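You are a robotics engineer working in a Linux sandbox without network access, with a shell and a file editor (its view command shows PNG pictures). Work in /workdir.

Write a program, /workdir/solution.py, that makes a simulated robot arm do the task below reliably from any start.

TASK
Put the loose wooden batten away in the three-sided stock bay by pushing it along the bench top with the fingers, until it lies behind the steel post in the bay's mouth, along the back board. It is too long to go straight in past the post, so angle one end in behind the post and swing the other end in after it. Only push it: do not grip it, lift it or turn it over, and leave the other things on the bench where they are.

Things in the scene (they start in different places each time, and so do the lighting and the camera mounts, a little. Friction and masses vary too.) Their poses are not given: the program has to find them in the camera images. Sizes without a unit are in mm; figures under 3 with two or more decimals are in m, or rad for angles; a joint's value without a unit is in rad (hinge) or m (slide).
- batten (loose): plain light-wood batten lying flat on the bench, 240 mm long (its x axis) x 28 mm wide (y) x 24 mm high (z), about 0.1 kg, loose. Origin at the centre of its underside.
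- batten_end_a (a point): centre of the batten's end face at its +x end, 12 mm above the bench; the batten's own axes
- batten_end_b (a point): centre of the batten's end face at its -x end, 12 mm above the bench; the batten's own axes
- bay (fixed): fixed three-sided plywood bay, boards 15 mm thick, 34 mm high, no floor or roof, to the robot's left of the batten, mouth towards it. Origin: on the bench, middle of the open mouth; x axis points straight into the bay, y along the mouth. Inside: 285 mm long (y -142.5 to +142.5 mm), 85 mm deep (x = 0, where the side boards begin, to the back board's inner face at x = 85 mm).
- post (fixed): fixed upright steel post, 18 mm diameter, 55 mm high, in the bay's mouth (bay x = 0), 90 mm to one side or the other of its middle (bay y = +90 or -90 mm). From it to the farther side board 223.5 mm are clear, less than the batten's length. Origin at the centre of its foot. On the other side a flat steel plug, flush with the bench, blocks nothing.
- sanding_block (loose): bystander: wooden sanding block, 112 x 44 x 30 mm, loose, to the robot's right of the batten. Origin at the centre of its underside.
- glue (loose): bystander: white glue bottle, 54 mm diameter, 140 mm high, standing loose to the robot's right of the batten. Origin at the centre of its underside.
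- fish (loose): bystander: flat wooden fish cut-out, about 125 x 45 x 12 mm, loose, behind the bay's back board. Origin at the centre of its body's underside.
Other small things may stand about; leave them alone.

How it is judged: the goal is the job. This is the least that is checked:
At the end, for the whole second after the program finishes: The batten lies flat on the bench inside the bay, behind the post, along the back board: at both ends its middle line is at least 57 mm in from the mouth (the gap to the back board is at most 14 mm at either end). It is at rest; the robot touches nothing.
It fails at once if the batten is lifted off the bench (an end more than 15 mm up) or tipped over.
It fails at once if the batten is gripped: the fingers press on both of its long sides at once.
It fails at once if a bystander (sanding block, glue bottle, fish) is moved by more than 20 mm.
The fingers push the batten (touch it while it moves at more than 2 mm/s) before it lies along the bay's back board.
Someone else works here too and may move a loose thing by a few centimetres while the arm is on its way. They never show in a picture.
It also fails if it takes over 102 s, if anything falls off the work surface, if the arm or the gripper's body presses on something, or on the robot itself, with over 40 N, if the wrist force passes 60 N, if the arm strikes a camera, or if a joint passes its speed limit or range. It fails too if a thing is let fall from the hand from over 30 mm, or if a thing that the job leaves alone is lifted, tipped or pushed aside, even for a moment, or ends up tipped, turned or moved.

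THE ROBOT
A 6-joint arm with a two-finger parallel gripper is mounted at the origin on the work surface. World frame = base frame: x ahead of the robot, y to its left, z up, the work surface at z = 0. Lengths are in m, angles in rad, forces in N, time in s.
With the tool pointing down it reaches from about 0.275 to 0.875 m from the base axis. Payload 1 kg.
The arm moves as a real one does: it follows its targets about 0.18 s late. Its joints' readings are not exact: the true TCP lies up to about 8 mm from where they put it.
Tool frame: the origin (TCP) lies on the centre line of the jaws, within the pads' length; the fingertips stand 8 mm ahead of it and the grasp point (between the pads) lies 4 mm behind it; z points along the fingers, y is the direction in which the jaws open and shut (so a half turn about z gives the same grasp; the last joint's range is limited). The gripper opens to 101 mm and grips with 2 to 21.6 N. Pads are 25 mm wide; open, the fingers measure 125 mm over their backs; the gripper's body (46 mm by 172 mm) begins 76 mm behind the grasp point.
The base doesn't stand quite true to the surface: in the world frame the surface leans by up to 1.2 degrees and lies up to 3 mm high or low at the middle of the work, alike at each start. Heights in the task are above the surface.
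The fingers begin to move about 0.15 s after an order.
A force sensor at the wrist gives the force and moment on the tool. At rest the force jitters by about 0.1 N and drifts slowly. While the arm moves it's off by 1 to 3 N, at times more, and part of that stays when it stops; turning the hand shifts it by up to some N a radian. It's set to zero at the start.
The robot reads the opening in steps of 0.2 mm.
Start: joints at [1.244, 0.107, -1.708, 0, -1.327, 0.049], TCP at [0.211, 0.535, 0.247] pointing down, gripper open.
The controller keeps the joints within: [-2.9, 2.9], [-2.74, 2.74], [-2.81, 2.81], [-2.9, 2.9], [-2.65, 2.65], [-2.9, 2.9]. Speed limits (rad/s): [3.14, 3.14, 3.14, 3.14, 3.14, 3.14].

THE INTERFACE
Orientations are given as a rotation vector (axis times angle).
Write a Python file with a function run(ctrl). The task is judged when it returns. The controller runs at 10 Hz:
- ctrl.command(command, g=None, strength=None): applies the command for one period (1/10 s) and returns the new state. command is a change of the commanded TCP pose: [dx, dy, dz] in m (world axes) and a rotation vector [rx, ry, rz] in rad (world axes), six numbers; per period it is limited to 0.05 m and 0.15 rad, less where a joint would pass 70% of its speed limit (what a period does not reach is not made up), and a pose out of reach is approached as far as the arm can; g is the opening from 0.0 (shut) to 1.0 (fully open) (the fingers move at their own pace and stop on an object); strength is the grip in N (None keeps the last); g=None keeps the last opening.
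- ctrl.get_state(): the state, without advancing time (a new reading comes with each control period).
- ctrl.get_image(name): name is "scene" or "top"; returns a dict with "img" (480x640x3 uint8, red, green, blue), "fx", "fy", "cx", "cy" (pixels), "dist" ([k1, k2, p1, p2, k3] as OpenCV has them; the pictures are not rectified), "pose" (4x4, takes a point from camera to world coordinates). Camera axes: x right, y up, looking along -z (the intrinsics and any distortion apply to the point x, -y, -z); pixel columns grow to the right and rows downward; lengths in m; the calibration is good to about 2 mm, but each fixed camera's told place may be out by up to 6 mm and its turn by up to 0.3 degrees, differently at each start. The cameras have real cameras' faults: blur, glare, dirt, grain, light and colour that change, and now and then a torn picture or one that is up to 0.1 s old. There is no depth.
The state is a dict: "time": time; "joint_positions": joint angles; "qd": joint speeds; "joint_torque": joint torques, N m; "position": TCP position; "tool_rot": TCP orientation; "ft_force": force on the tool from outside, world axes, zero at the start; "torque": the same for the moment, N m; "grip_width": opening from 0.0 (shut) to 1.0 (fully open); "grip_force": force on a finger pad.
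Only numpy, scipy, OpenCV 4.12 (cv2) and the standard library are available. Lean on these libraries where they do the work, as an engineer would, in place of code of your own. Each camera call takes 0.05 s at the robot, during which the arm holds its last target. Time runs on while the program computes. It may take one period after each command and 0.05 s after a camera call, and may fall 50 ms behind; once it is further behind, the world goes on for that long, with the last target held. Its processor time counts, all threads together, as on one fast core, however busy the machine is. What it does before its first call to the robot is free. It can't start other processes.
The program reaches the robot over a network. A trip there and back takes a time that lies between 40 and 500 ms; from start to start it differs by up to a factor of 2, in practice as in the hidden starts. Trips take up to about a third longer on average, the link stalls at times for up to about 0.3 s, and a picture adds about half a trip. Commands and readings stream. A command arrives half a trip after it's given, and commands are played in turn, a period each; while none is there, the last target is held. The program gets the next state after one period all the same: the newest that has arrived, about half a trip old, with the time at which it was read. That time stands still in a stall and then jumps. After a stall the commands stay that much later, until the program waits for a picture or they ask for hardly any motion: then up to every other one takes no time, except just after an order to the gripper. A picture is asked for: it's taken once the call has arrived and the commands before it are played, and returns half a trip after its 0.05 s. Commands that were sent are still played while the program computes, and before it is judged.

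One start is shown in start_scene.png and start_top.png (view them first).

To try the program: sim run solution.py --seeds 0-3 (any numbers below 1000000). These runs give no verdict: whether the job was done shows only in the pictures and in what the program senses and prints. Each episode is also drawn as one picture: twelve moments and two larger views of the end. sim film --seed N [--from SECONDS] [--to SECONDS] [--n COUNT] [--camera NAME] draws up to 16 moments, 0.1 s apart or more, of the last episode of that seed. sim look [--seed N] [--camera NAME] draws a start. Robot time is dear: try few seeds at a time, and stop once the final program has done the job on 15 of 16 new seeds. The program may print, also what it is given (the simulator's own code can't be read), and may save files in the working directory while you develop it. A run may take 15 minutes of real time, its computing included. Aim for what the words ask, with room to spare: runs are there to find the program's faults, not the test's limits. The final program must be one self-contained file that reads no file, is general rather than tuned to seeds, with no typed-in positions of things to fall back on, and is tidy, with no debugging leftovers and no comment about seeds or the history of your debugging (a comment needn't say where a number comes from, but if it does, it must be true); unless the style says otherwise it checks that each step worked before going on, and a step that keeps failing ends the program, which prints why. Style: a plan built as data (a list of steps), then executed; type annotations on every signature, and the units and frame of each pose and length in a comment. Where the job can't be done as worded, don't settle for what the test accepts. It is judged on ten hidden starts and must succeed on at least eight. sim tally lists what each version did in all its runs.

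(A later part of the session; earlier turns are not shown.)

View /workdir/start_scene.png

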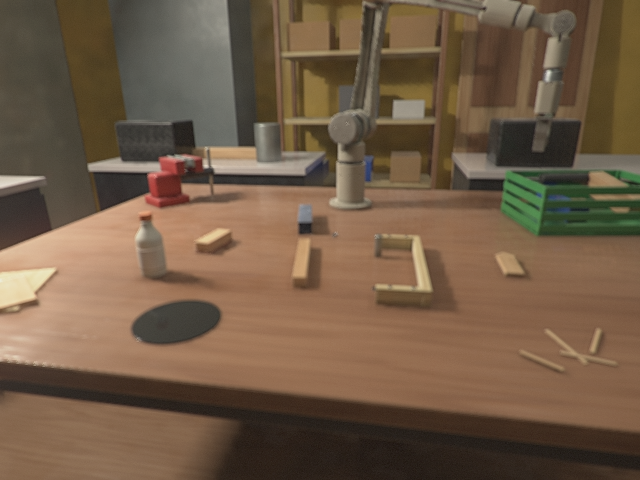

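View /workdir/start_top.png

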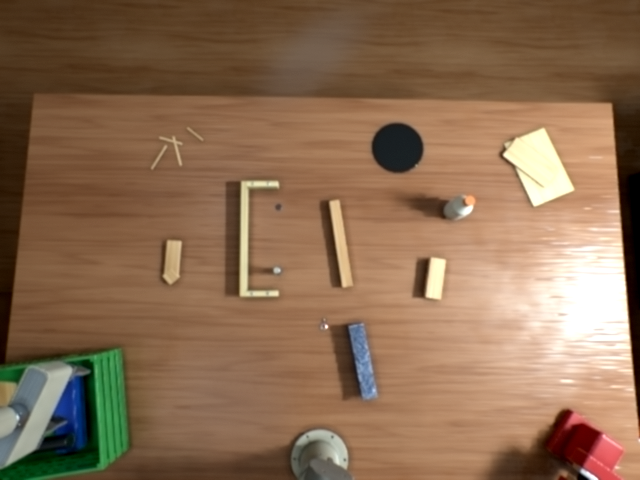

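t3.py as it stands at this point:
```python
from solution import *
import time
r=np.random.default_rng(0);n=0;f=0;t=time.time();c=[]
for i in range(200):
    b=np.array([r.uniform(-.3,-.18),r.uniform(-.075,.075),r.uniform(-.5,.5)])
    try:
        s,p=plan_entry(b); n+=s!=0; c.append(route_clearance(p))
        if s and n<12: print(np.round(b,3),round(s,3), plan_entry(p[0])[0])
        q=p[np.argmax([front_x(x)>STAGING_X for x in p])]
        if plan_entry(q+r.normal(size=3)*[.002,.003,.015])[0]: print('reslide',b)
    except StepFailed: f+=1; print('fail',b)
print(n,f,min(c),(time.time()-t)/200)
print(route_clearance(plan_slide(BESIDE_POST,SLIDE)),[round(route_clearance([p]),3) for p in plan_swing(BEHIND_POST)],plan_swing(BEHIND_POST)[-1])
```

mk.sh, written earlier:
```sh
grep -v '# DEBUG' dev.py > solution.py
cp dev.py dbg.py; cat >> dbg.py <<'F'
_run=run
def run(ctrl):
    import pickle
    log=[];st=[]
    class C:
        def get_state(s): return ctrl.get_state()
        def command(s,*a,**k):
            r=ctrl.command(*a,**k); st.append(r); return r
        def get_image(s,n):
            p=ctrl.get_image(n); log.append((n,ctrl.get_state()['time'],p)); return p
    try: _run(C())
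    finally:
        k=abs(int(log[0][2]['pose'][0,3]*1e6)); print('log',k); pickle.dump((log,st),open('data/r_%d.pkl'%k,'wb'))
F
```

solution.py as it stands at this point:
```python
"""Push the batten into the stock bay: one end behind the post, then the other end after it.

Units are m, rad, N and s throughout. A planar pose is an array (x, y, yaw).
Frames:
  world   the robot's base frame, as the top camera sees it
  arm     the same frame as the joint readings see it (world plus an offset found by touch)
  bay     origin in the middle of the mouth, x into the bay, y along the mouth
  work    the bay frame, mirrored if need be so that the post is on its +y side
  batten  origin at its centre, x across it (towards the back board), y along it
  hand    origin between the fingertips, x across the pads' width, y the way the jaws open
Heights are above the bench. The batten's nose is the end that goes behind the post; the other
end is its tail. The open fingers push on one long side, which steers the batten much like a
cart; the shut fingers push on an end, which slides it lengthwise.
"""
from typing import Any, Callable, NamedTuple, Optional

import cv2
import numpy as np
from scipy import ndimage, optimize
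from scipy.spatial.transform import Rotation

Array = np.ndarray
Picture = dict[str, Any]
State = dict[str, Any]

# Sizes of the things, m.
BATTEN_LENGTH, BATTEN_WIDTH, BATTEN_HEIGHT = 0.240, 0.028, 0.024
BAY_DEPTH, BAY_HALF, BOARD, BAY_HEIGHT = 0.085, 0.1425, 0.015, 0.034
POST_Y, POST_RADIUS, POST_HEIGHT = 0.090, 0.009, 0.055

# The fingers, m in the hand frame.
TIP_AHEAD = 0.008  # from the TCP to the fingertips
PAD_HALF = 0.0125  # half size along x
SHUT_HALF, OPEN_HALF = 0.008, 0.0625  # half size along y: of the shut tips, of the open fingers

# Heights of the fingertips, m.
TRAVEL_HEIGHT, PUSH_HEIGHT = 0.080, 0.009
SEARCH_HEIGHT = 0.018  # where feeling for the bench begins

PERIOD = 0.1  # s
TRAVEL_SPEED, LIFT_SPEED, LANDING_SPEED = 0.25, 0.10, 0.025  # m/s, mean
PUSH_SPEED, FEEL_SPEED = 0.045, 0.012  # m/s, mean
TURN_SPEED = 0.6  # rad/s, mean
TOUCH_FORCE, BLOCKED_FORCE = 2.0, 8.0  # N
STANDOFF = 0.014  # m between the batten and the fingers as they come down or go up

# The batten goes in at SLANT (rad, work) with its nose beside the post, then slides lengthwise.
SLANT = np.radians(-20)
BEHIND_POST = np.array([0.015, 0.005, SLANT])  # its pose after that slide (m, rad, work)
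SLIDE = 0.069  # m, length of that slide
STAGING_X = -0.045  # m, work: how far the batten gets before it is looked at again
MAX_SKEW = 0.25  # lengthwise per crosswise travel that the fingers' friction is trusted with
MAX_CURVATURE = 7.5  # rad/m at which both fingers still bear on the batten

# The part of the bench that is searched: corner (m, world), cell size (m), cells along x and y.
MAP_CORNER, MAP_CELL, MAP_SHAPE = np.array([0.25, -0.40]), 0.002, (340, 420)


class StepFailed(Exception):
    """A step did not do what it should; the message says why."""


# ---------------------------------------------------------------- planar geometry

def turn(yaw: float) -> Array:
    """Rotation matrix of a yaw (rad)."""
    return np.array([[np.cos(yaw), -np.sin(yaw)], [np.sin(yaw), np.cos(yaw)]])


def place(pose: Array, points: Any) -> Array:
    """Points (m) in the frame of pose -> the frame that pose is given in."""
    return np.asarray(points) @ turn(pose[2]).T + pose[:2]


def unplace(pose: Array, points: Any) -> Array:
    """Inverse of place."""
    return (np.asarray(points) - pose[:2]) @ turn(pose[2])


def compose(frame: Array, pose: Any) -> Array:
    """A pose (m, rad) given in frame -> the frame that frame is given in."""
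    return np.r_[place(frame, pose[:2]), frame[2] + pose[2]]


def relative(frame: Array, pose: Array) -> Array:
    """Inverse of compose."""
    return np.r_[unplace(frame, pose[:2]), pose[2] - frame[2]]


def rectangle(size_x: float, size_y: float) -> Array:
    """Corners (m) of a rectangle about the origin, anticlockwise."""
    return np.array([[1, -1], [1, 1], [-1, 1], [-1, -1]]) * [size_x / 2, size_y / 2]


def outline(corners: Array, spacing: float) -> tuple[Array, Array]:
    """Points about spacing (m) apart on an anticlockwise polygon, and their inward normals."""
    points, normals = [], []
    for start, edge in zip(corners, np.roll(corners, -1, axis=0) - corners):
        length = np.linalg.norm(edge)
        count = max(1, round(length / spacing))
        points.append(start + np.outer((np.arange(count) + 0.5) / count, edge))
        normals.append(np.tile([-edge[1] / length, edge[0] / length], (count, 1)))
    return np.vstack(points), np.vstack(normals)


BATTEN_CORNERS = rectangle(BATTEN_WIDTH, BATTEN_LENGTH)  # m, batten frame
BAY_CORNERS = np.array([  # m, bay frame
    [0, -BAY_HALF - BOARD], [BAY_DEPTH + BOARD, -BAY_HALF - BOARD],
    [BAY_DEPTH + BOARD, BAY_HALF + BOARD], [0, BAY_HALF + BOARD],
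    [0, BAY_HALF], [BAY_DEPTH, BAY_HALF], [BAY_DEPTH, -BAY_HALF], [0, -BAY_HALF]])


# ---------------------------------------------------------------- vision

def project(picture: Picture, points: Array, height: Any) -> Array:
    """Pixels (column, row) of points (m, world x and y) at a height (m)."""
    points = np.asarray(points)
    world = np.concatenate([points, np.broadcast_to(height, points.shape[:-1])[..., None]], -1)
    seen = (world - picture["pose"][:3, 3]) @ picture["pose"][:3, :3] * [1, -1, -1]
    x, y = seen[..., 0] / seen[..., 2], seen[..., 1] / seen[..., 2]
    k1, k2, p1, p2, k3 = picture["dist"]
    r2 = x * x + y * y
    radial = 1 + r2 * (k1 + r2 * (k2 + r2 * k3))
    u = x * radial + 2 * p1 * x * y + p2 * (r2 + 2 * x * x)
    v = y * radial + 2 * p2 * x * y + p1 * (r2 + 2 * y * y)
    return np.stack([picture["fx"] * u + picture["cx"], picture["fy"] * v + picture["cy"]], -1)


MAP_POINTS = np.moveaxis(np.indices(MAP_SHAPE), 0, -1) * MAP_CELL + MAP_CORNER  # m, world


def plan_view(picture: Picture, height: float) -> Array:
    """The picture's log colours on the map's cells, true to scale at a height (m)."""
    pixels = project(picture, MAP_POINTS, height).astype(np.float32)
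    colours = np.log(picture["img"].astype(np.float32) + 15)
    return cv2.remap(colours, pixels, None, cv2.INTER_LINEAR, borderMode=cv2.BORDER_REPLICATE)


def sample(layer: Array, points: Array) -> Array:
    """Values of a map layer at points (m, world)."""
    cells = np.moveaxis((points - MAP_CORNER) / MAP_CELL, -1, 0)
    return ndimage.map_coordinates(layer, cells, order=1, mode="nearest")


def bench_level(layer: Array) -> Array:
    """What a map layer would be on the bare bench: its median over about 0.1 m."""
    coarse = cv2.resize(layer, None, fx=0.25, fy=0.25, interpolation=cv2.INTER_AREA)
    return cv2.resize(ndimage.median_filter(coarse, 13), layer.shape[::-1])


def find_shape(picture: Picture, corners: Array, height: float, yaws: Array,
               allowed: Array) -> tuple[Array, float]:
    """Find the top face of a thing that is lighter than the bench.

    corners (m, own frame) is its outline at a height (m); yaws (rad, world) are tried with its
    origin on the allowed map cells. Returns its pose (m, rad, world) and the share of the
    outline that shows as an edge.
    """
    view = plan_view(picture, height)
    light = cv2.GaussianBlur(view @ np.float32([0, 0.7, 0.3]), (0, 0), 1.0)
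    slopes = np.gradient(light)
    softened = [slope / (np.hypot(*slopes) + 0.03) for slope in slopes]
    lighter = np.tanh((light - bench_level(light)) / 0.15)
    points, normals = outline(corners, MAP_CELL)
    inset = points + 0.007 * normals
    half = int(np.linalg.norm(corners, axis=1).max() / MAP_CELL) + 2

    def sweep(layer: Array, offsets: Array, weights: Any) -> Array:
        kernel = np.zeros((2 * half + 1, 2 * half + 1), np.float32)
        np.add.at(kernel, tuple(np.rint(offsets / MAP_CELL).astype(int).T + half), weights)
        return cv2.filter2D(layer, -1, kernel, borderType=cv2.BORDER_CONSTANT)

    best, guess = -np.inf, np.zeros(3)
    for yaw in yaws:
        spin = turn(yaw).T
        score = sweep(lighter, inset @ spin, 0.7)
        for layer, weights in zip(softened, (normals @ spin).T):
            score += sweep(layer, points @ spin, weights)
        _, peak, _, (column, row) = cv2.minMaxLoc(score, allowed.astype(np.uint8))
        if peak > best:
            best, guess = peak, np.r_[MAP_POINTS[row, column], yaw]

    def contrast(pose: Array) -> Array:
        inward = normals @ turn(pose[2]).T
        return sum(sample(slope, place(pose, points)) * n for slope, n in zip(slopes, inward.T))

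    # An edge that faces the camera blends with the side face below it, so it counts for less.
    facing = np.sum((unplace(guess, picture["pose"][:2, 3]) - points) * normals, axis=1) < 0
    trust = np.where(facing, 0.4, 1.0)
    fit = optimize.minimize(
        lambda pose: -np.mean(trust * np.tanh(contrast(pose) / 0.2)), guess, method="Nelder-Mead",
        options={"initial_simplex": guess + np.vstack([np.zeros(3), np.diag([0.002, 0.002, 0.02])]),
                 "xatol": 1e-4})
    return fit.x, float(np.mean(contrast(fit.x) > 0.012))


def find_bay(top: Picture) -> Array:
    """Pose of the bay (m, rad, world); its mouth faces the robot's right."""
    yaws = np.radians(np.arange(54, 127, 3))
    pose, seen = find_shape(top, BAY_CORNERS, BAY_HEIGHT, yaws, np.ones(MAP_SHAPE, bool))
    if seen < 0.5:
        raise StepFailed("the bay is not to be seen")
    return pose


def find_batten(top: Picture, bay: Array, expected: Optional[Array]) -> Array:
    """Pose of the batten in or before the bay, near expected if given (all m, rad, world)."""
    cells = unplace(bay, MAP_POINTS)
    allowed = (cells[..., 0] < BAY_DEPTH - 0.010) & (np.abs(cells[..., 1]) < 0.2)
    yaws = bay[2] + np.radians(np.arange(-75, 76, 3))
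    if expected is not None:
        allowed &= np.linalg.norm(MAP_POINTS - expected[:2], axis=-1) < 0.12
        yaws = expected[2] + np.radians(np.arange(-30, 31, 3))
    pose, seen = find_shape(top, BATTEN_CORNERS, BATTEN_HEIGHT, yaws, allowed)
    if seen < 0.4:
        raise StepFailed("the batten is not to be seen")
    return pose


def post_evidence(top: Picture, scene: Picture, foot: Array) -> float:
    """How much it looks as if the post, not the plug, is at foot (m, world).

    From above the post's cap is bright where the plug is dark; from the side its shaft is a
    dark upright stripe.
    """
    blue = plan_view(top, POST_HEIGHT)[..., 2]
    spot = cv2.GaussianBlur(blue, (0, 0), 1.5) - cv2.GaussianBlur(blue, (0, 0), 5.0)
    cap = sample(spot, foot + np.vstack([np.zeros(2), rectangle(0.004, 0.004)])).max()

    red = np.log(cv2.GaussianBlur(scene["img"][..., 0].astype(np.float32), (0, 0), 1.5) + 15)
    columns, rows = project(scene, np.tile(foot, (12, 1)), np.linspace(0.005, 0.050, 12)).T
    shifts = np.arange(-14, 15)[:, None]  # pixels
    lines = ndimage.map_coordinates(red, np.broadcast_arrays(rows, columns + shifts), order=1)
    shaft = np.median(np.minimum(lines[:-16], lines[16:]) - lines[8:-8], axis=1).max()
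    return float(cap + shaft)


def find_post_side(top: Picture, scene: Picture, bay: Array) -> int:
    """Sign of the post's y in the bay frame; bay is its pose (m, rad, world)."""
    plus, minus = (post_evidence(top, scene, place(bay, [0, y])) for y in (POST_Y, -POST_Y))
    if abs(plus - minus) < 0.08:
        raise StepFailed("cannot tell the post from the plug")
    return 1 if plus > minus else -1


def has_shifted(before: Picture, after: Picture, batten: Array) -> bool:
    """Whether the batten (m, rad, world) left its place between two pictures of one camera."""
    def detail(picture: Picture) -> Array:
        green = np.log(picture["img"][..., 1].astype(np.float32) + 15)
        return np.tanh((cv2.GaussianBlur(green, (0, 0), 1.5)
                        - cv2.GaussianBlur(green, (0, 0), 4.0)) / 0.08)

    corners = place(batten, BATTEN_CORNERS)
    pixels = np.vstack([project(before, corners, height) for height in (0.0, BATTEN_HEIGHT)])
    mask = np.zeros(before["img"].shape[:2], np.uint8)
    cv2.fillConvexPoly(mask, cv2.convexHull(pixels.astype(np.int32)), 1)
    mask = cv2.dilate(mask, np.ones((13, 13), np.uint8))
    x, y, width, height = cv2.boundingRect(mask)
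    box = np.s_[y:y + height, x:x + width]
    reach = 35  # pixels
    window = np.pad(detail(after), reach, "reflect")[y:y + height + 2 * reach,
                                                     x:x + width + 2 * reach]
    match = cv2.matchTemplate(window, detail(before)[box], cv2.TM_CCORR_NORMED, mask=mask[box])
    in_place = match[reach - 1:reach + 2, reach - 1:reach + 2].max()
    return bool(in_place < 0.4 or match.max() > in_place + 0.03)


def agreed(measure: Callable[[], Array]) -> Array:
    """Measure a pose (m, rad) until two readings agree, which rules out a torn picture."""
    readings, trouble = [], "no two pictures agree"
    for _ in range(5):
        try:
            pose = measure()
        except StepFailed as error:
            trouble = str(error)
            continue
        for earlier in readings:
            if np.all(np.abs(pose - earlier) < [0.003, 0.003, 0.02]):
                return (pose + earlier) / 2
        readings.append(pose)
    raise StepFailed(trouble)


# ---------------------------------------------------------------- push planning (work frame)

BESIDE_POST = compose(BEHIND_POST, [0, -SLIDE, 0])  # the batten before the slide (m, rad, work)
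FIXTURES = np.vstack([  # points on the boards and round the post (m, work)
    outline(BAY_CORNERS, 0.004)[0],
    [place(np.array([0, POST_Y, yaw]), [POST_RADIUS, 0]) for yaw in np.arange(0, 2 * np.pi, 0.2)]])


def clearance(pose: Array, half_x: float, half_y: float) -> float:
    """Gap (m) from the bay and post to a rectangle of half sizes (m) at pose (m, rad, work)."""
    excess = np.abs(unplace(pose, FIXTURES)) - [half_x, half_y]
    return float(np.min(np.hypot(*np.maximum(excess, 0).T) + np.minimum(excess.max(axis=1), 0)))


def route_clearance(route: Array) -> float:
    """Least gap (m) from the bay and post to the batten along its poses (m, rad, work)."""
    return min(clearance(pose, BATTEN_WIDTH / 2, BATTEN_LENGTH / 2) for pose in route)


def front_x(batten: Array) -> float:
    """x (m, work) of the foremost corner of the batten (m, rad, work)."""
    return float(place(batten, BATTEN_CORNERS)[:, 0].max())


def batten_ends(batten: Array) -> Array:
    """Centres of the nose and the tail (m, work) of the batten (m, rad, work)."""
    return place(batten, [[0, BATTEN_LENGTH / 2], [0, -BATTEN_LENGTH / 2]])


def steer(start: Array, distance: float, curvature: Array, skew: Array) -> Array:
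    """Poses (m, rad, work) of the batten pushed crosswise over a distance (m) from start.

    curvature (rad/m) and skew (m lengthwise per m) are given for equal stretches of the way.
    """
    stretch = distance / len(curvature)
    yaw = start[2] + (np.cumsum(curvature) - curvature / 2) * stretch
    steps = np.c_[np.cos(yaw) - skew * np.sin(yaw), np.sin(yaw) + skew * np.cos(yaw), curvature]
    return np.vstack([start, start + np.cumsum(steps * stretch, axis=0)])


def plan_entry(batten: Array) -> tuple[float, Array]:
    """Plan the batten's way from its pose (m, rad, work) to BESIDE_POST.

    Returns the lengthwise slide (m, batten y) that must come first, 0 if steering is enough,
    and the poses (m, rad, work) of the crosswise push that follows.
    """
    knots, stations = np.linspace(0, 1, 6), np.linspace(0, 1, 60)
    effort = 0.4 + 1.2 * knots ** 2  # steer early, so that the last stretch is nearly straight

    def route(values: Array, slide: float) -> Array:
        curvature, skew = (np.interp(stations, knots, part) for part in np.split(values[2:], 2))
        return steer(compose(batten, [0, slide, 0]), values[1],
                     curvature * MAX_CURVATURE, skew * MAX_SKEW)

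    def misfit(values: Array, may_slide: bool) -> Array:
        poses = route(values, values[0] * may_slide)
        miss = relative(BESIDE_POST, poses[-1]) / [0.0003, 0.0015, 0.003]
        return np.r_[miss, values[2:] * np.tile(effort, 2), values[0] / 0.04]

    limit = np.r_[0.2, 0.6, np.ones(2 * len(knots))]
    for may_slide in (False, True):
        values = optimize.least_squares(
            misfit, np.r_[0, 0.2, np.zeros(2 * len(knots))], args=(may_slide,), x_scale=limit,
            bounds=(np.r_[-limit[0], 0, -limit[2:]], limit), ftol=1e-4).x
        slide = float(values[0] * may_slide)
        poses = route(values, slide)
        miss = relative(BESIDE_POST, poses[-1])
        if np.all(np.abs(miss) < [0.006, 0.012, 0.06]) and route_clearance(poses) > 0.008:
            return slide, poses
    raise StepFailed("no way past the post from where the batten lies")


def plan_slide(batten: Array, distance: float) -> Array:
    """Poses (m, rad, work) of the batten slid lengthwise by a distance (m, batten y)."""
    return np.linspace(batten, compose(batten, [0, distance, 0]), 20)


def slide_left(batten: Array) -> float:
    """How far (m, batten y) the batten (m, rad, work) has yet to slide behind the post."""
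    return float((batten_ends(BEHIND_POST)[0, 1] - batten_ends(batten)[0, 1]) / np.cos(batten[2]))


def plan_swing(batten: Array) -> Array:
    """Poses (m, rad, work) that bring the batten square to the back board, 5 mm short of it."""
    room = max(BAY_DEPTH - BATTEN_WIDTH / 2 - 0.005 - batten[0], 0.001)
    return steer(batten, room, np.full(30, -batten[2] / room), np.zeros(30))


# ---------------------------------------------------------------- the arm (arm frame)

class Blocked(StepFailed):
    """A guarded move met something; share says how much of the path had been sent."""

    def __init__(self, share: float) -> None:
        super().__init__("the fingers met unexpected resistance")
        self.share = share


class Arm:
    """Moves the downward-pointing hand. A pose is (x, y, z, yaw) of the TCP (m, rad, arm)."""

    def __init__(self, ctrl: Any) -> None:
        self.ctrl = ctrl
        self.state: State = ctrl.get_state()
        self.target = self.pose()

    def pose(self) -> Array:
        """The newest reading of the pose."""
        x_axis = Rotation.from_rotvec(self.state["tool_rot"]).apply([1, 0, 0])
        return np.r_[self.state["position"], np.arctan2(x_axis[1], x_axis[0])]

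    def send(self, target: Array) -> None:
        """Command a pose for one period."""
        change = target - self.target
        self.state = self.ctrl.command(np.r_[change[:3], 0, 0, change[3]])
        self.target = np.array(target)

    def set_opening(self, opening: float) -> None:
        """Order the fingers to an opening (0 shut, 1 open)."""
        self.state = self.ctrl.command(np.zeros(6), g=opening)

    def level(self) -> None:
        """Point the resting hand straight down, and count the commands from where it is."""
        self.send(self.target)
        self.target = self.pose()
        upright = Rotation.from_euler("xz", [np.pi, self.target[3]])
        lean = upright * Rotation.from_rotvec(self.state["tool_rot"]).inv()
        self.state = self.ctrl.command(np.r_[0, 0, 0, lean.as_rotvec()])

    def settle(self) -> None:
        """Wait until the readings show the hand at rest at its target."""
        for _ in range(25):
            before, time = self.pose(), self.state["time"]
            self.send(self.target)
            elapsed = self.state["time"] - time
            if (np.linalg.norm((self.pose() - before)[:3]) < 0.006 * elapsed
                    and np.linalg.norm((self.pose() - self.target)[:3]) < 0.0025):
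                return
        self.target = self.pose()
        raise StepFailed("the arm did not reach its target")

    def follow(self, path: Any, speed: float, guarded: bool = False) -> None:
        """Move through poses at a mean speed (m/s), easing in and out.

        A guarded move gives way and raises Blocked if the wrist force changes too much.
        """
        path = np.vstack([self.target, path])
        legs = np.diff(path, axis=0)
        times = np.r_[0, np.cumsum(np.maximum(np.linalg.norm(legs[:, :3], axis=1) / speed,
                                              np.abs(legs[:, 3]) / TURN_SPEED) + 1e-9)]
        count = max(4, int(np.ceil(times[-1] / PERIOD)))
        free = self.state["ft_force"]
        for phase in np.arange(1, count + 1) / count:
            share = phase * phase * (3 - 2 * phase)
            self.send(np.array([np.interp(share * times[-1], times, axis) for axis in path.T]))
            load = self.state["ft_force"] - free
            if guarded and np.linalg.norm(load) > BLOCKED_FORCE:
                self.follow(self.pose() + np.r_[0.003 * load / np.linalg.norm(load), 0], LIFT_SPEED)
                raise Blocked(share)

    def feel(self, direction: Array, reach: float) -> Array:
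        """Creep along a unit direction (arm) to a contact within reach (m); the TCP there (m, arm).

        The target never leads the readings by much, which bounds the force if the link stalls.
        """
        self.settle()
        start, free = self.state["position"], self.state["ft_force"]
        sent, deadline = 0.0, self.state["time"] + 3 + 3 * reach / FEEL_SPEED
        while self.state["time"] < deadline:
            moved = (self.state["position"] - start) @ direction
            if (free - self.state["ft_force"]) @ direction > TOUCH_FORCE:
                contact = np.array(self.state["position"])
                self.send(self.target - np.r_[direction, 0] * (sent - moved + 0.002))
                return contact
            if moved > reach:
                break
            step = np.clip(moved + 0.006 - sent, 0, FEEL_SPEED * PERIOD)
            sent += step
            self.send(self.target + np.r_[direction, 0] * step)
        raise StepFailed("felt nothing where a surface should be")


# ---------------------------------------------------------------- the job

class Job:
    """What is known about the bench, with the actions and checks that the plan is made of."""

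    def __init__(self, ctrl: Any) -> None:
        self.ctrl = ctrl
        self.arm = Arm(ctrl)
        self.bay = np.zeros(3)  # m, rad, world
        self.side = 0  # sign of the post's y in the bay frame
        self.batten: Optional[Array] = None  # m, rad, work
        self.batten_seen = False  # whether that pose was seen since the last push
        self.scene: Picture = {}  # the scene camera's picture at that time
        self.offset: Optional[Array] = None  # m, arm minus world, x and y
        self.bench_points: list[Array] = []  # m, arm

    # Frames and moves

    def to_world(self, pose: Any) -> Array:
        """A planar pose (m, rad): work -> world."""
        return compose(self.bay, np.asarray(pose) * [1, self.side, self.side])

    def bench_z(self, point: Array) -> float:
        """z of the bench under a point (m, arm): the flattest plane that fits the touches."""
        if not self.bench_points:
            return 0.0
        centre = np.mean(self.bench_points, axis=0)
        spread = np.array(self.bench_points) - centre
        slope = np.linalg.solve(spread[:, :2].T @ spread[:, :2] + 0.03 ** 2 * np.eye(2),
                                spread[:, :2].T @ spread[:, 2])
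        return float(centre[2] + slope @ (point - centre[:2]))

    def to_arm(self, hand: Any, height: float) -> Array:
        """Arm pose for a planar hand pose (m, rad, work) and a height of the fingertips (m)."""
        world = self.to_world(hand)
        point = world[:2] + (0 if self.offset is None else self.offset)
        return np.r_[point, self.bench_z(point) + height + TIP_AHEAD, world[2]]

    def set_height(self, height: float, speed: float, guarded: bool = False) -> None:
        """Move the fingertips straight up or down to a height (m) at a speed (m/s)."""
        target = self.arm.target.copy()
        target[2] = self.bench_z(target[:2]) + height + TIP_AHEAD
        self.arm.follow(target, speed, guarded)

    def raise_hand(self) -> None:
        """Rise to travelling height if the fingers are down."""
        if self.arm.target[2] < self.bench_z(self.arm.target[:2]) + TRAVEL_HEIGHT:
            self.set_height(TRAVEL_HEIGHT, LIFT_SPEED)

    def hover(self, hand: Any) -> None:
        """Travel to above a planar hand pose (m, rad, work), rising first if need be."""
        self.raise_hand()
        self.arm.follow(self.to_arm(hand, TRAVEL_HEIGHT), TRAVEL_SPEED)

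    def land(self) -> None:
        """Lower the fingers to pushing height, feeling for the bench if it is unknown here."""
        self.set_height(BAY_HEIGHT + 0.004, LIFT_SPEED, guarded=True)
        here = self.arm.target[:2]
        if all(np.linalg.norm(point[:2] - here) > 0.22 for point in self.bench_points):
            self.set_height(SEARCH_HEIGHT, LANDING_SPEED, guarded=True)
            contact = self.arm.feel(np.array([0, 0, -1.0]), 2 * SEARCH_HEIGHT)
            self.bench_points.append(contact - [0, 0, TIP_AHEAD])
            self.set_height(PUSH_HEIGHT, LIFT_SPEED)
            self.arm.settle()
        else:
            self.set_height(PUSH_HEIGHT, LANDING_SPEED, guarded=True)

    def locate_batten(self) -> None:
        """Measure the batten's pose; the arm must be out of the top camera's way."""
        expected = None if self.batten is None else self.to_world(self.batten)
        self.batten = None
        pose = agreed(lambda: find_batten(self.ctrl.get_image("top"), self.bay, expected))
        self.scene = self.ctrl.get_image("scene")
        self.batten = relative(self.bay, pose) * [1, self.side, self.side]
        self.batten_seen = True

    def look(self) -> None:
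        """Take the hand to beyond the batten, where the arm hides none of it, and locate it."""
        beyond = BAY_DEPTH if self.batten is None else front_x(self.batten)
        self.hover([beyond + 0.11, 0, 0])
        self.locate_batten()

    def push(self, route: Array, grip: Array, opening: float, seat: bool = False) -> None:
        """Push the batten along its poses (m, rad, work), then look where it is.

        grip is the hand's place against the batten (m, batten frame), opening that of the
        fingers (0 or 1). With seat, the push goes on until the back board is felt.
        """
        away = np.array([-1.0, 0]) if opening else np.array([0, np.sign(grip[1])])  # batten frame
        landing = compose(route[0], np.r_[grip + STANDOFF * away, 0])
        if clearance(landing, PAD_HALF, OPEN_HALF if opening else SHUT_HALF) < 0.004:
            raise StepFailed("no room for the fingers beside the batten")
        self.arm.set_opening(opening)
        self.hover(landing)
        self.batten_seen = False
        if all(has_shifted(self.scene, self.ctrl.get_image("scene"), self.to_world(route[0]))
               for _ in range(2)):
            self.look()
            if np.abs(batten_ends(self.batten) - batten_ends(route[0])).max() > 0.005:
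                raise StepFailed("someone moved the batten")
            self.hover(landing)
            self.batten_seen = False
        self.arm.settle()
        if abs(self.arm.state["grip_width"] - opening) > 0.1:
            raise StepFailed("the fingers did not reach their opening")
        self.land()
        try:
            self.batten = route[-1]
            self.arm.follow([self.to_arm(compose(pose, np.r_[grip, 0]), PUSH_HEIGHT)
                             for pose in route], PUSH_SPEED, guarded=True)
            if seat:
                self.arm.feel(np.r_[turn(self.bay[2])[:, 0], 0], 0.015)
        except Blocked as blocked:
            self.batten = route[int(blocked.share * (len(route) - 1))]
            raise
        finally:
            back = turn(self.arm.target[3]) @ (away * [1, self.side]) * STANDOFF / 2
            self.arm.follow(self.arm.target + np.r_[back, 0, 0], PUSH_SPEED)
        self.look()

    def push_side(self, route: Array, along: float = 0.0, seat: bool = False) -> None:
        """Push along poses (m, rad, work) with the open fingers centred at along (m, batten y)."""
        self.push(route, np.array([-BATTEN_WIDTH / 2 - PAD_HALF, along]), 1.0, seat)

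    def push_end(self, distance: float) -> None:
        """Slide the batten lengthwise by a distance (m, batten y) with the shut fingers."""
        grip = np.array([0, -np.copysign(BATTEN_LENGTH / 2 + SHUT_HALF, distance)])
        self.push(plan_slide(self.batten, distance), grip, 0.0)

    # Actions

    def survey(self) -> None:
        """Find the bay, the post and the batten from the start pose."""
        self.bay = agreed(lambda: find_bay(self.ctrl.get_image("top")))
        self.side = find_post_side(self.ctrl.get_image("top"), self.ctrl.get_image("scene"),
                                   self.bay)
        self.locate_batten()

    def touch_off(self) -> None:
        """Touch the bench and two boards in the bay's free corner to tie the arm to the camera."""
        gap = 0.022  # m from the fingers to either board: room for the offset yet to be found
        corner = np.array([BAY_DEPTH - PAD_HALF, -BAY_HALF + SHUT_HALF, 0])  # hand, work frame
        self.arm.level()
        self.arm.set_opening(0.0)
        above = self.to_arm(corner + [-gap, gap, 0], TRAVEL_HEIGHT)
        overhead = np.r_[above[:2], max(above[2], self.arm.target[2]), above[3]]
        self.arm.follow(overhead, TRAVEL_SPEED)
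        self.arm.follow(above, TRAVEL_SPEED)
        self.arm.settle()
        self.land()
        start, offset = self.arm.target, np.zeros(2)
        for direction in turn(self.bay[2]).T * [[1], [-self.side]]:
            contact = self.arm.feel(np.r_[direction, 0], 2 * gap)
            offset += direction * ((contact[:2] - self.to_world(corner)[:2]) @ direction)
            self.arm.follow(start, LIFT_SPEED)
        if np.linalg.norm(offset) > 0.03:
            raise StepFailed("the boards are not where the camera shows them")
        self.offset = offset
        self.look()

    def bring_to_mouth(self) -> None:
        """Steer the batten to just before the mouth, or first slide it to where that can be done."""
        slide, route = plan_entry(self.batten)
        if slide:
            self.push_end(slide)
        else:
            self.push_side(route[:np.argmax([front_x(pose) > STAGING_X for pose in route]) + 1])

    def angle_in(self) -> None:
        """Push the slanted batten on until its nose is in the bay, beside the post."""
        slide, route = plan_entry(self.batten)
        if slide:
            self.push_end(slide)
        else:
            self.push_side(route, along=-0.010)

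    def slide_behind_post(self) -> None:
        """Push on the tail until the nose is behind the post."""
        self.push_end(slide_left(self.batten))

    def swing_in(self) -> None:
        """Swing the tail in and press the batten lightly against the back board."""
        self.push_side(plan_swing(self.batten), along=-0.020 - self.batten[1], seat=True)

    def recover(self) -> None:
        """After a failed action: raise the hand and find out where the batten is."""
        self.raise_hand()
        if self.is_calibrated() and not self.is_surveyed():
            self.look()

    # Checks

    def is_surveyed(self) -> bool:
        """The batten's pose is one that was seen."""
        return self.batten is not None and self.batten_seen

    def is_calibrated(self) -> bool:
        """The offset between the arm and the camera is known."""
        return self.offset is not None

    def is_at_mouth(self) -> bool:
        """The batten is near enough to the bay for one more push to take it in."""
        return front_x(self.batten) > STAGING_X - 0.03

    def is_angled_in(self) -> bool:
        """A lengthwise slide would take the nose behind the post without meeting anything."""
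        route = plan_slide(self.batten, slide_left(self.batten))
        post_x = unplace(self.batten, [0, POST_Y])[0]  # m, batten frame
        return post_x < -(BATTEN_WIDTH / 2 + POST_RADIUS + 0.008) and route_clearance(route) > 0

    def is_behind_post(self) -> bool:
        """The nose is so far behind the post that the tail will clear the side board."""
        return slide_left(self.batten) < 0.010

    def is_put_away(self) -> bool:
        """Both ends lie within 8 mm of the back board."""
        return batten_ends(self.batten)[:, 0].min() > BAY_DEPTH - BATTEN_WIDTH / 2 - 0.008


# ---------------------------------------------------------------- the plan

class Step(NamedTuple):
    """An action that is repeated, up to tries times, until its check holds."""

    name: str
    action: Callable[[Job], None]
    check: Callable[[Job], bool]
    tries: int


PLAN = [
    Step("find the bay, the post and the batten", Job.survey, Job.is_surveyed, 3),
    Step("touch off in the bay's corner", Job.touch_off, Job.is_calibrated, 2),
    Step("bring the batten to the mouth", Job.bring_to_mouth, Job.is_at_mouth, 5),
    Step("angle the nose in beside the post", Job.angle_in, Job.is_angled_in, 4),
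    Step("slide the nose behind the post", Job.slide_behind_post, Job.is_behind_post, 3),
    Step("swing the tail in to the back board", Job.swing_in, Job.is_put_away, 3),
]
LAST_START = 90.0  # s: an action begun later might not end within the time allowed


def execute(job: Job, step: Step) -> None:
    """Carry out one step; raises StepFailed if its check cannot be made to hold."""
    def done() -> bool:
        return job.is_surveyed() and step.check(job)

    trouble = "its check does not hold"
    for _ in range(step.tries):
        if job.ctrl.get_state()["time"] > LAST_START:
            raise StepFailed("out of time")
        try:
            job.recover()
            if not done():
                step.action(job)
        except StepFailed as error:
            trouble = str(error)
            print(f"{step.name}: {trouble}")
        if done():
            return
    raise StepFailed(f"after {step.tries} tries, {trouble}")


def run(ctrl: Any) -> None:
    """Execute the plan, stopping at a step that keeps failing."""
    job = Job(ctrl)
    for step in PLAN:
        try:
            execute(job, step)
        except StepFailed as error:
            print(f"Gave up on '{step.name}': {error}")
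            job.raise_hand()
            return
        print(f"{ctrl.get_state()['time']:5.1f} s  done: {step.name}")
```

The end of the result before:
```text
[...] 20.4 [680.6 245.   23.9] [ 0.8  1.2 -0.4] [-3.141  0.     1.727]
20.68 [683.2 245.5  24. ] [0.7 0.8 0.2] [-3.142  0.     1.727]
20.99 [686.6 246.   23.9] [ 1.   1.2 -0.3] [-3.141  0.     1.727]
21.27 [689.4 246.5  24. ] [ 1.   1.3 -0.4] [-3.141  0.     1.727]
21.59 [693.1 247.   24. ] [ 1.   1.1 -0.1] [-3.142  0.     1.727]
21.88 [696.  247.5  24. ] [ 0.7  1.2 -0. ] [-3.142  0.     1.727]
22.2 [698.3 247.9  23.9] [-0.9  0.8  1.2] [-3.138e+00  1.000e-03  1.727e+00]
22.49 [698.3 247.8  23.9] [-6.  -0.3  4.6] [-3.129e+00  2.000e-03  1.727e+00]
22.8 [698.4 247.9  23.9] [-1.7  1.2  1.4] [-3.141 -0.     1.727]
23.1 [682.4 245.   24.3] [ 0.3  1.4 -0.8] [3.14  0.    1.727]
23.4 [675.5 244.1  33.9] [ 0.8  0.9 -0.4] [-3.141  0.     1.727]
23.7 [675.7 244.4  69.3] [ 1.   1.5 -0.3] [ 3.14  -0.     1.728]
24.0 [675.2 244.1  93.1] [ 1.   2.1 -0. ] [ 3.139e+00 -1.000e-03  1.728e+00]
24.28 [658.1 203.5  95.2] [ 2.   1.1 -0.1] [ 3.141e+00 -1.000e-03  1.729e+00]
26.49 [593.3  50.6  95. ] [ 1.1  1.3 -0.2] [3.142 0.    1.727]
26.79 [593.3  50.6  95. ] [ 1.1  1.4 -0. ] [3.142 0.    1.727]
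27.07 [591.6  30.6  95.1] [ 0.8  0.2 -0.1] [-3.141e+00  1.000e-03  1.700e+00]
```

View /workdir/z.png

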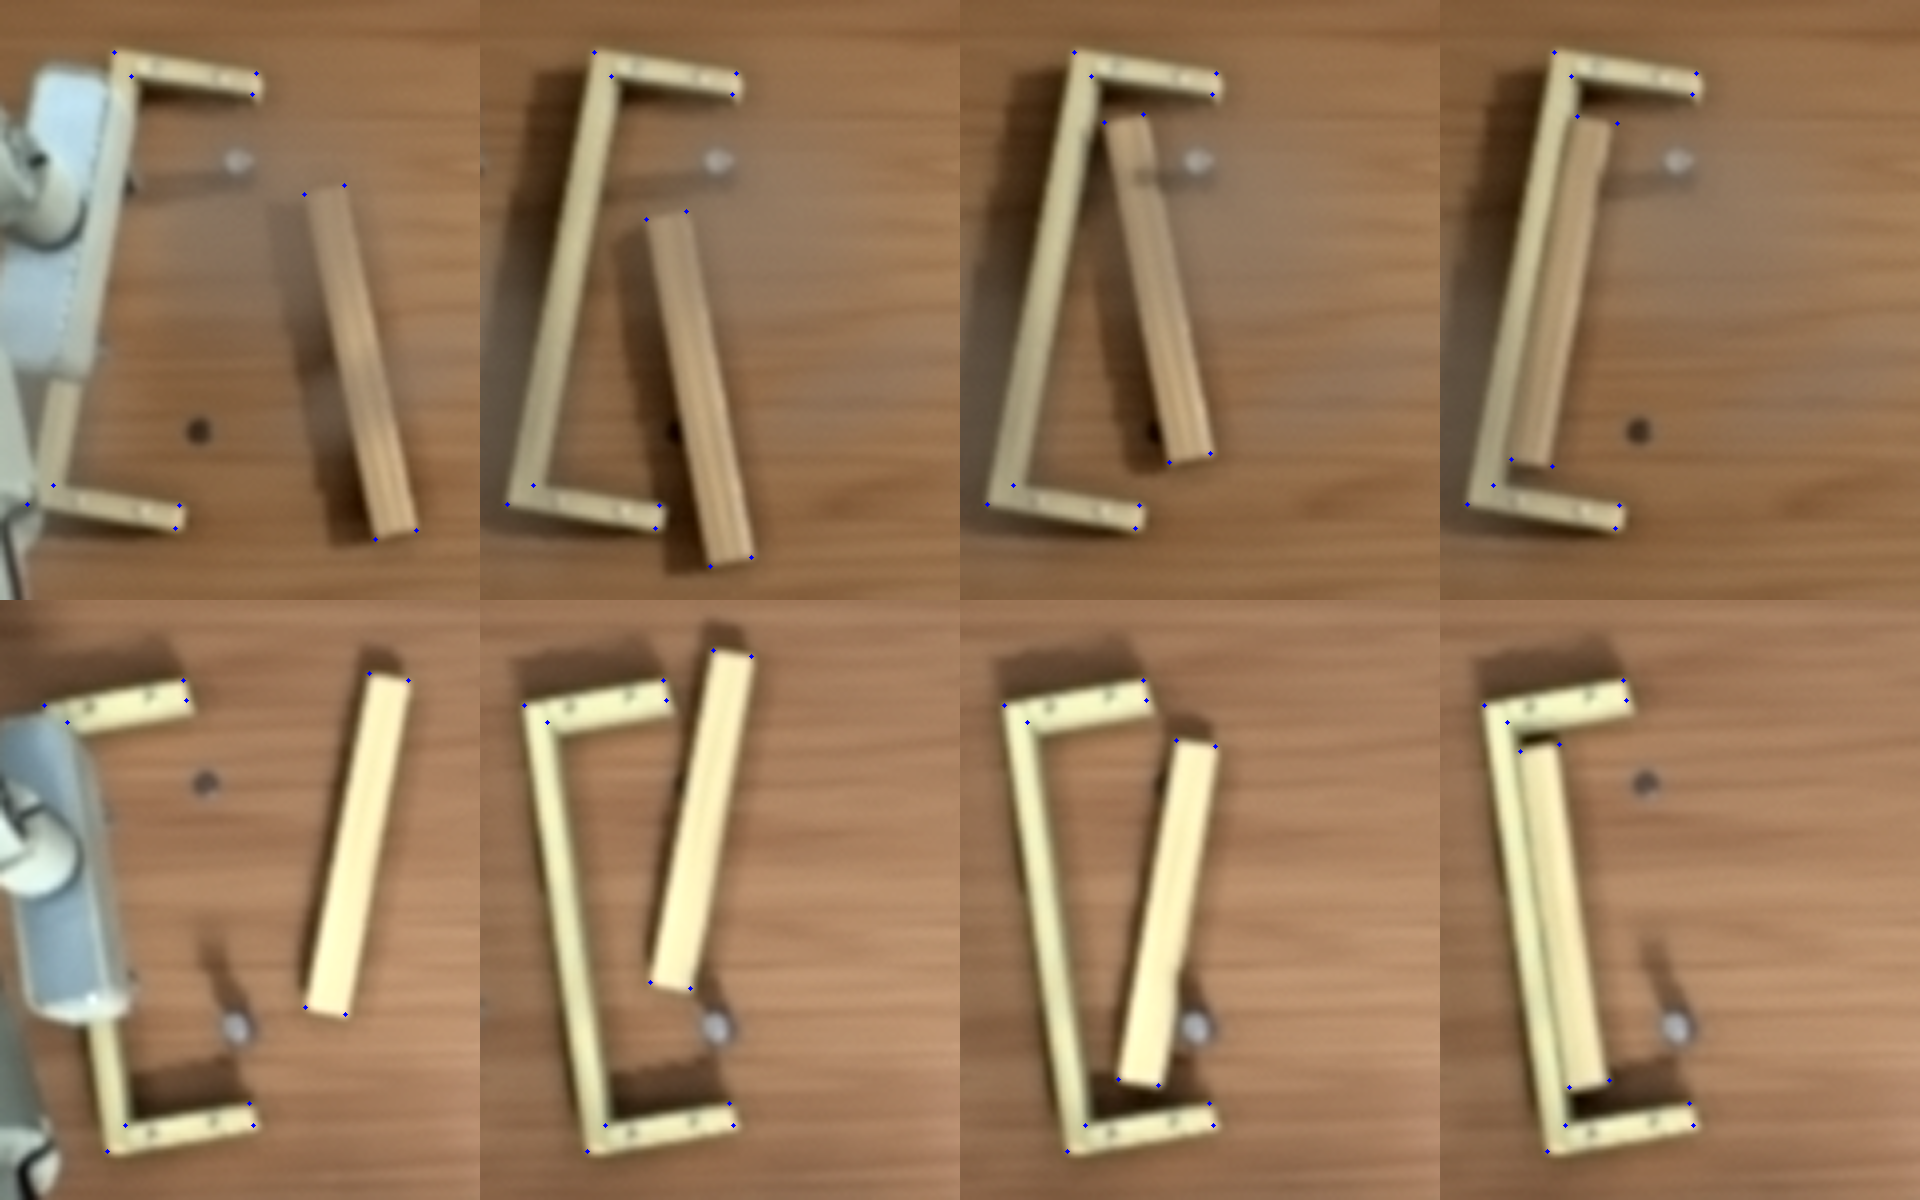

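```bash
cd /workdir; python3 - <<'E'
s=open('dev.py').read()
def rep(a,b):
    global s
    assert s.count(a)==1,a
    s=s.replace(a,b)
rep('''    def contrast(pose: Array) -> Array:
        inward = normals @ turn(pose[2]).T
        return sum(sample(slope, place(pose, points)) * n for slope, n in zip(slopes, inward.T))

    # An edge that faces the camera blends with the side face below it, so it counts for less.
    facing = np.sum((unplace(guess, picture["pose"][:2, 3]) - points) * normals, axis=1) < 0
    trust = np.where(facing, 0.4, 1.0)
''','''    # An edge that faces the camera blends with the side face below it, so it is looked for
    # half way down that face and counts for less.
    to_camera = unplace(guess, picture["pose"][:2, 3]) - points
    facing = np.sum(to_camera * normals, axis=1) < 0
    edges = points + facing[:, None] * to_camera * height / 2 / picture["pose"][2, 3]
    trust = np.where(facing, 0.4, 1.0)

    def contrast(pose: Array) -> Array:
        inward = normals @ turn(pose[2]).T
        return sum(sample(slope, place(pose, edges)) * n for slope, n in zip(slopes, inward.T))

''')
rep('''        """Point the resting hand straight down, and count the commands from where it is."""
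        self.send(self.target)
''','''        """Point the hand straight down, and count the commands from where it is.

        To be called after a move: at the start the hand stands some mm off its commanded pose.
        """
        self.settle(0.020)
        self.settle(0.020)
'''.replace("        self.settle(0.020)\n        self.settle(0.020)\n","        for _ in range(3):\n            self.settle(0.020)\n"))
rep('''    def settle(self) -> None:
        """Wait until the readings show the hand at rest at its target."""''','''    def settle(self, tolerance: float = 0.003) -> None:
        """Wait until the readings show the hand at rest within tolerance (m) of its target."""''')
rep("[:3]) < 0.0025):","[:3]) < tolerance):")
rep("        self.arm.level()\n        self.arm.set_opening(0.0)","        self.arm.set_opening(0.0)")
rep('''        self.arm.follow(overhead, TRAVEL_SPEED)
        self.arm.follow(above, TRAVEL_SPEED)
''','''        self.arm.follow(above + [0, 0, 0.04, 0], TRAVEL_SPEED)
        self.arm.level()
        self.arm.follow(above, LIFT_SPEED)
''')
rep('''        overhead = np.r_[above[:2], max(above[2], self.arm.target[2]), above[3]]
        self.arm.follow(above + [0, 0, 0.04, 0], TRAVEL_SPEED)
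''','''        path = np.linspace(self.arm.target, above + [0, 0, 0.04, 0], 30)
        path[:, 2] = path[0, 2] + (path[-1, 2] - path[0, 2]) * np.linspace(0, 1, 30) ** 4  # sink late
        self.arm.follow(path, TRAVEL_SPEED)
''')
rep("gap = 0.022","gap = 0.030")
rep('''        return np.r_[miss, values[2:] * np.tile(effort, 2), values[0] / 0.04]
''','''        squeeze = max(wanted_gap - route_clearance(poses[::-4]), 0) / 0.0005
        return np.r_[miss, squeeze, values[2:] * np.tile(effort, 2), values[0] / 0.04]
''')
rep('''
    def route(values''','''    wanted_gap = min(0.013, route_clearance(batten[None]))  # m

    def route(values''')
rep("        if np.all(np.abs(miss) < [0.006, 0.012, 0.06]) and route_clearance(poses) > 0.008:","        if (np.all(np.abs(miss) < [0.006, 0.015, 0.06])\n                and route_clearance(poses) > wanted_gap - 0.004):")
rep('''                self.arm.feel(np.r_[turn(self.bay[2])[:, 0], 0], 0.015)
''','''                contact = self.arm.feel(np.r_[turn(self.bay[2])[:, 0], 0], 0.015)
                self.felt_x = unplace(self.bay, contact[:2] - self.offset)[0] - grip[0]
''')
rep('''  # m, arm

''','''  # m, arm
        self.felt_x = 0.0  # m, work: the batten's middle line when it was felt to stop

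''')
rep('''        """Both ends lie within 8 mm of the back board."""
        return batten_ends(self.batten)[:, 0].min() > BAY_DEPTH - BATTEN_WIDTH / 2 - 0.008
''','''        """The batten was felt to stop at the back board, and both ends are seen close to it."""
        seen_x = batten_ends(self.batten)[:, 0].min()
        return self.felt_x > SEATED_X - 0.005 and seen_x > SEATED_X - 0.010
''')
rep("BAY_DEPTH - BATTEN_WIDTH / 2 - 0.005 - batten[0]","SEATED_X - 0.005 - batten[0]")
rep("STAGING_X = ","SEATED_X = BAY_DEPTH - BATTEN_WIDTH / 2  # m, work: its middle line when against the back board\nSTAGING_X = ")
rep("0.25, 0.10, 0.025","0.25, 0.12, 0.025"); rep("0.045, 0.012  #","0.05, 0.012  #"); rep("LAST_START = 90.0","LAST_START = 89.0")
s=s.replace("grip[","station[").replace("[grip,","[station,").replace("grip + ","station + ").replace("grip: Array","station: Array").replace("grip is the","station is the").replace("grip = np","station = np").replace(", grip, ",", station, ")
open('dev.py','w').write(s)
E
sh mk.sh; OMP_NUM_THREADS=1 python3 t3.py; sim run dbg.py --seeds 4,5,9,11
```

```text
[-0.227  0.034  0.044] -0.009 0.0
[-0.242  0.058  0.434] -0.055 0.0
[-0.282  0.071  0.39 ] -0.019 -0.013809195882810541
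[-0.204  0.064 -0.234] -0.017 -0.010779861425043134
[-0.209  0.002  0.429] -0.016 0.0
[-0.241  0.071  0.276] -0.079 0.0
[-0.194  0.047  0.168] -0.05 0.0
[-0.19   0.04   0.415] -0.071 0.0
[-0.182  0.071  0.004] -0.047 0.0
[-0.19   0.048 -0.321] -0.017 0.0
[-0.214  0.072  0.075] -0.037 -0.012548677955850436
28 0 0.012289154241425914 0.306483656167984
0.015812543936548396 [0.016, 0.015, 0.015, 0.015, 0.014, 0.014, 0.014, 0.013, 0.013, 0.013, 0.012, 0.012, 0.012, 0.012, 0.011, 0.011, 0.011, 0.01, 0.01, 0.01, 0.009, 0.009, 0.009, 0.008, 0.008, 0.008, 0.007, 0.007, 0.007, 0.006, 0.006] [ 6.49708742e-02 -3.81121338e-03 -5.55111512e-17]
seed 4: ran (64.9 s, 6.15 s of it while the program computed)
  peaks (forces smoothed over 0.04 s; joint_speed as a share of its limit): {'wrist_N': 11.64, 'joint_speed': 0.42}
  printed:
    cap 0.06 shaft -0.01
    cap 0.55 shaft 0.39
      bay [590.2 144.2  81.6] -1
      look 4.4 [-240.1   18.2  -27.6] err None
      4.4 s  done: find the bay, the post and the batten
      feel 11.6 moved 14.8 [493.9 201.6  11.7] [ 0.  -0.   2.5]
      feel 15.3 moved 25.9 [497.1 226.9  20.8] [ 0.2 -2.5  1. ]
      feel 19.1 moved 26.3 [467.5 205.4  21. ] [ 2.4 -0.6 -2.1]
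      offset [ 3.5 -4.9]
      look 22.5 [-240.1   18.2  -27.6] err [-0. -0. -0.]
     22.5 s  done: touch off in the bay's corner
    match 0.89 best 0.89
      feel 28.1 moved 21.7 [ 591.1 -139.5    8.4] [-2.4  0.1  4.6]
      look 36.1 [-94.  -30.8 -18.4] err [-0.6  0.  -0.4]
     36.1 s  done: bring the batten to the mouth
    match 0.91 best 0.91
      look 45.0 [ -9.9 -59.4 -20.4] err [-1.4 -0.  -0.4]
     45.0 s  done: angle the nose in beside the post
    match 1.00 best 1.00
      look 53.8 [ 15.3   5.3 -20.8] err [ 1.   0.4 -0.3]
     53.8 s  done: slide the nose behind the post
    match 0.95 best 0.95
      feel 60.2 moved 6.6 [571.7 187.6  20.5] [-0.9 -3.4  1.7]
      battenseen 0.64
      battenseen 0.66
      look 63.5 [65.1 -4.3 -0.1] err [ 0.2 -0.6 -0.1]
     63.5 s  done: swing the tail in to the back board
    log 387583
seed 5: ran (68.94 s, 6.22 s of it while the program computed)
  peaks (forces smoothed over 0.04 s; joint_speed as a share of its limit): {'wrist_N': 11.75, 'joint_speed': 0.35}
  printed:
    cap 0.27 shaft 0.21
    cap 0.07 shaft -0.00
      bay [587.8 160.7  85.7] 1
      look 5.0 [-256.3    0.7   19.9] err None
      5.0 s  done: find the bay, the post and the batten
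      feel 12.8 moved 11.5 [696.  195.   14.5] [-0.6  0.   2. ]
      feel 16.6 moved 23.0 [697.1 217.7  23.1] [-0.4 -2.9  0.8]
      feel 20.9 moved 29.3 [724.6 192.6  23.1] [-3.9 -0.2  3.1]
      offset [-1.1 -7.4]
      look 24.5 [-256.2    0.6   19.9] err [-0.  -0.1 -0. ]
     24.5 s  done: touch off in the bay's corner
    match 0.90 best 0.90
      feel 30.5 moved 24.4 [ 578.6 -141.8    8.2] [-1.   0.1  4.6]
      look 38.9 [-100.5  -24.7  -20.2] err [-3.1 -0.3  0.5]
     38.9 s  done: bring the batten to the mouth
    match 0.97 best 0.97
      look 48.2 [-11.3 -58.2 -19.5] err [-3.1  0.6  0.5]
     48.2 s  done: angle the nose in beside the post
    match 0.93 best 0.93
      look 57.4 [ 10.    5.6 -19. ] err [-1.2  0.6  0.5]
     57.4 s  done: slide the nose behind the post
    match 0.97 best 0.97
      feel 63.9 moved 7.5 [619.2 196.2  22.7] [-1.2 -2.8  1.4]
      battenseen 0.78
      battenseen 0.79
      look 67.5 [65.2 -2.9  0.2] err [0.2 0.7 0.2]
     67.5 s  done: swing the tail in to the back board
    log 396598
seed 9: ran (67.74 s, 6.68 s of it while the program computed)
  peaks (forces smoothed over 0.04 s; joint_speed as a share of its limit): {'wrist_N': 11.37, 'joint_speed': 0.34}; upsets: ['batten was moved 22 mm at 22.3 s']
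  printed:
    cap 0.04 shaft 0.01
    cap 0.41 shaft 0.46
      bay [598.5 138.4  95.4] -1
      look 4.6 [-262.3  -54.9  -13.8] err None
      4.6 s  done: find the bay, the post and the batten
      feel 11.9 moved 15.1 [490.7 170.7  11.1] [-0.6 -0.3  2.6]
      feel 15.3 moved 21.5 [488.7 192.   20.1] [ 0.7 -3.3  0.7]
      feel 20.2 moved 38.8 [452.1 167.1  20.2] [ 2.7 -0.2 -2.8]
      offset [-7.7 -9.6]
      look 24.4 [-271.1  -74.5  -13.7] err [ -3.9 -21.2   0. ]
     24.4 s  done: touch off in the bay's corner
    match 0.89 best 0.89
      feel 30.2 moved 22.2 [ 556.1 -187.     7.3] [-1.2  0.1  5. ]
      look 39.2 [-75.1 -43.8 -10.2] err [-1.7 -1.2 -0.2]
     39.2 s  done: bring the batten to the mouth
    match 0.92 best 0.92
      look 47.7 [-10.9 -60.1 -20.4] err [-2.  -1.  -0.4]
     47.7 s  done: angle the nose in beside the post
    match 1.00 best 1.00
      look 56.6 [ 14.6   4.8 -20.7] err [ 1.3 -0.1 -0.3]
     56.6 s  done: slide the nose behind the post
    match 0.97 best 0.97
      feel 62.9 moved 6.2 [557.6 169.8  19.9] [-0.2 -3.1  1.4]
      battenseen 0.57
      battenseen 0.61
      look 66.3 [65.2 -5.4  0.5] err [ 0.3 -1.   0.5]
     66.3 s  done: swing the tail in to the back board
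    log 396879
seed 11: ran (81.68 s, 7.48 s of it while the program computed)
  peaks (forces smoothed over 0.04 s; joint_speed as a share of its limit): {'wrist_N': 16.12, 'joint_speed': 0.38}
  printed:
    cap 0.03 shaft 0.01
    cap 0.29 shaft 0.37
      bay [553.8 146.   80.8] -1
      look 5.4 [-216.8   55.6    5.1] err None
      5.4 s  done: find the bay, the post and the batten
      feel 13.1 moved 14.8 [457.9 204.6  11.2] [-1.3 -0.2  4.2]
      feel 17.1 moved 25.2 [461.4 229.1  19.9] [-0.4 -3.2  1.4]
      feel 20.9 moved 21.6 [436.3 207.9  20.1] [ 3.7 -1.1 -3. ]
      offset [ 7.6 -6.6]
      battenseen 0.80
      battenseen 0.78
      look 24.6 [-217.3   56.     4.5] err [-0.5  0.4 -0.5]
     24.6 s  done: touch off in the bay's corner
    match 0.97 best 0.97
      feel 31.1 moved 19.3 [ 720.3 -118.4    9.9] [-1.   0.4  3.1]
      look 37.3 [-217.    16.6    4.5] err [-2.8  3.9 -0. ]
    match 1.00 best 1.00
      look 47.3 [-107.7  -19.8  -23.8] err [-2.7 -1.5 -0.5]
     47.3 s  done: bring the batten to the mouth
    match 0.89 best 0.89
      feel 53.0 moved 19.3 [525.8  -5.9   9.4] [-0.2  0.1  2.7]
      look 60.6 [-11.6 -59.6 -20.7] err [-2.9 -0.8 -0.7]
     60.6 s  done: angle the nose in beside the post
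    match 1.00 best 1.00
      look 70.0 [ 15.    4.9 -21.1] err [ 2.1  0.1 -0.5]
     70.0 s  done: slide the nose behind the post
    match 0.94 best 0.94
      feel 76.5 moved 6.3 [539.4 187.5  20.4] [-0.8 -2.9  1.9]
      battenseen 0.63
      battenseen 0.68
      look 80.3 [64.7 -4.2 -0.8] err [-0.1  0.3 -0.8]
     80.3 s  done: swing the tail in to the back board
    log 393418
seed 4 drawn, picture: /workdir/pics/film_19_4.png
seed 5 drawn, picture: /workdir/pics/film_19_5.png
seed 9 drawn, picture: /workdir/pics/film_19_9.png
seed 11 drawn, picture: /workdir/pics/film_19_11.png
4 run
```

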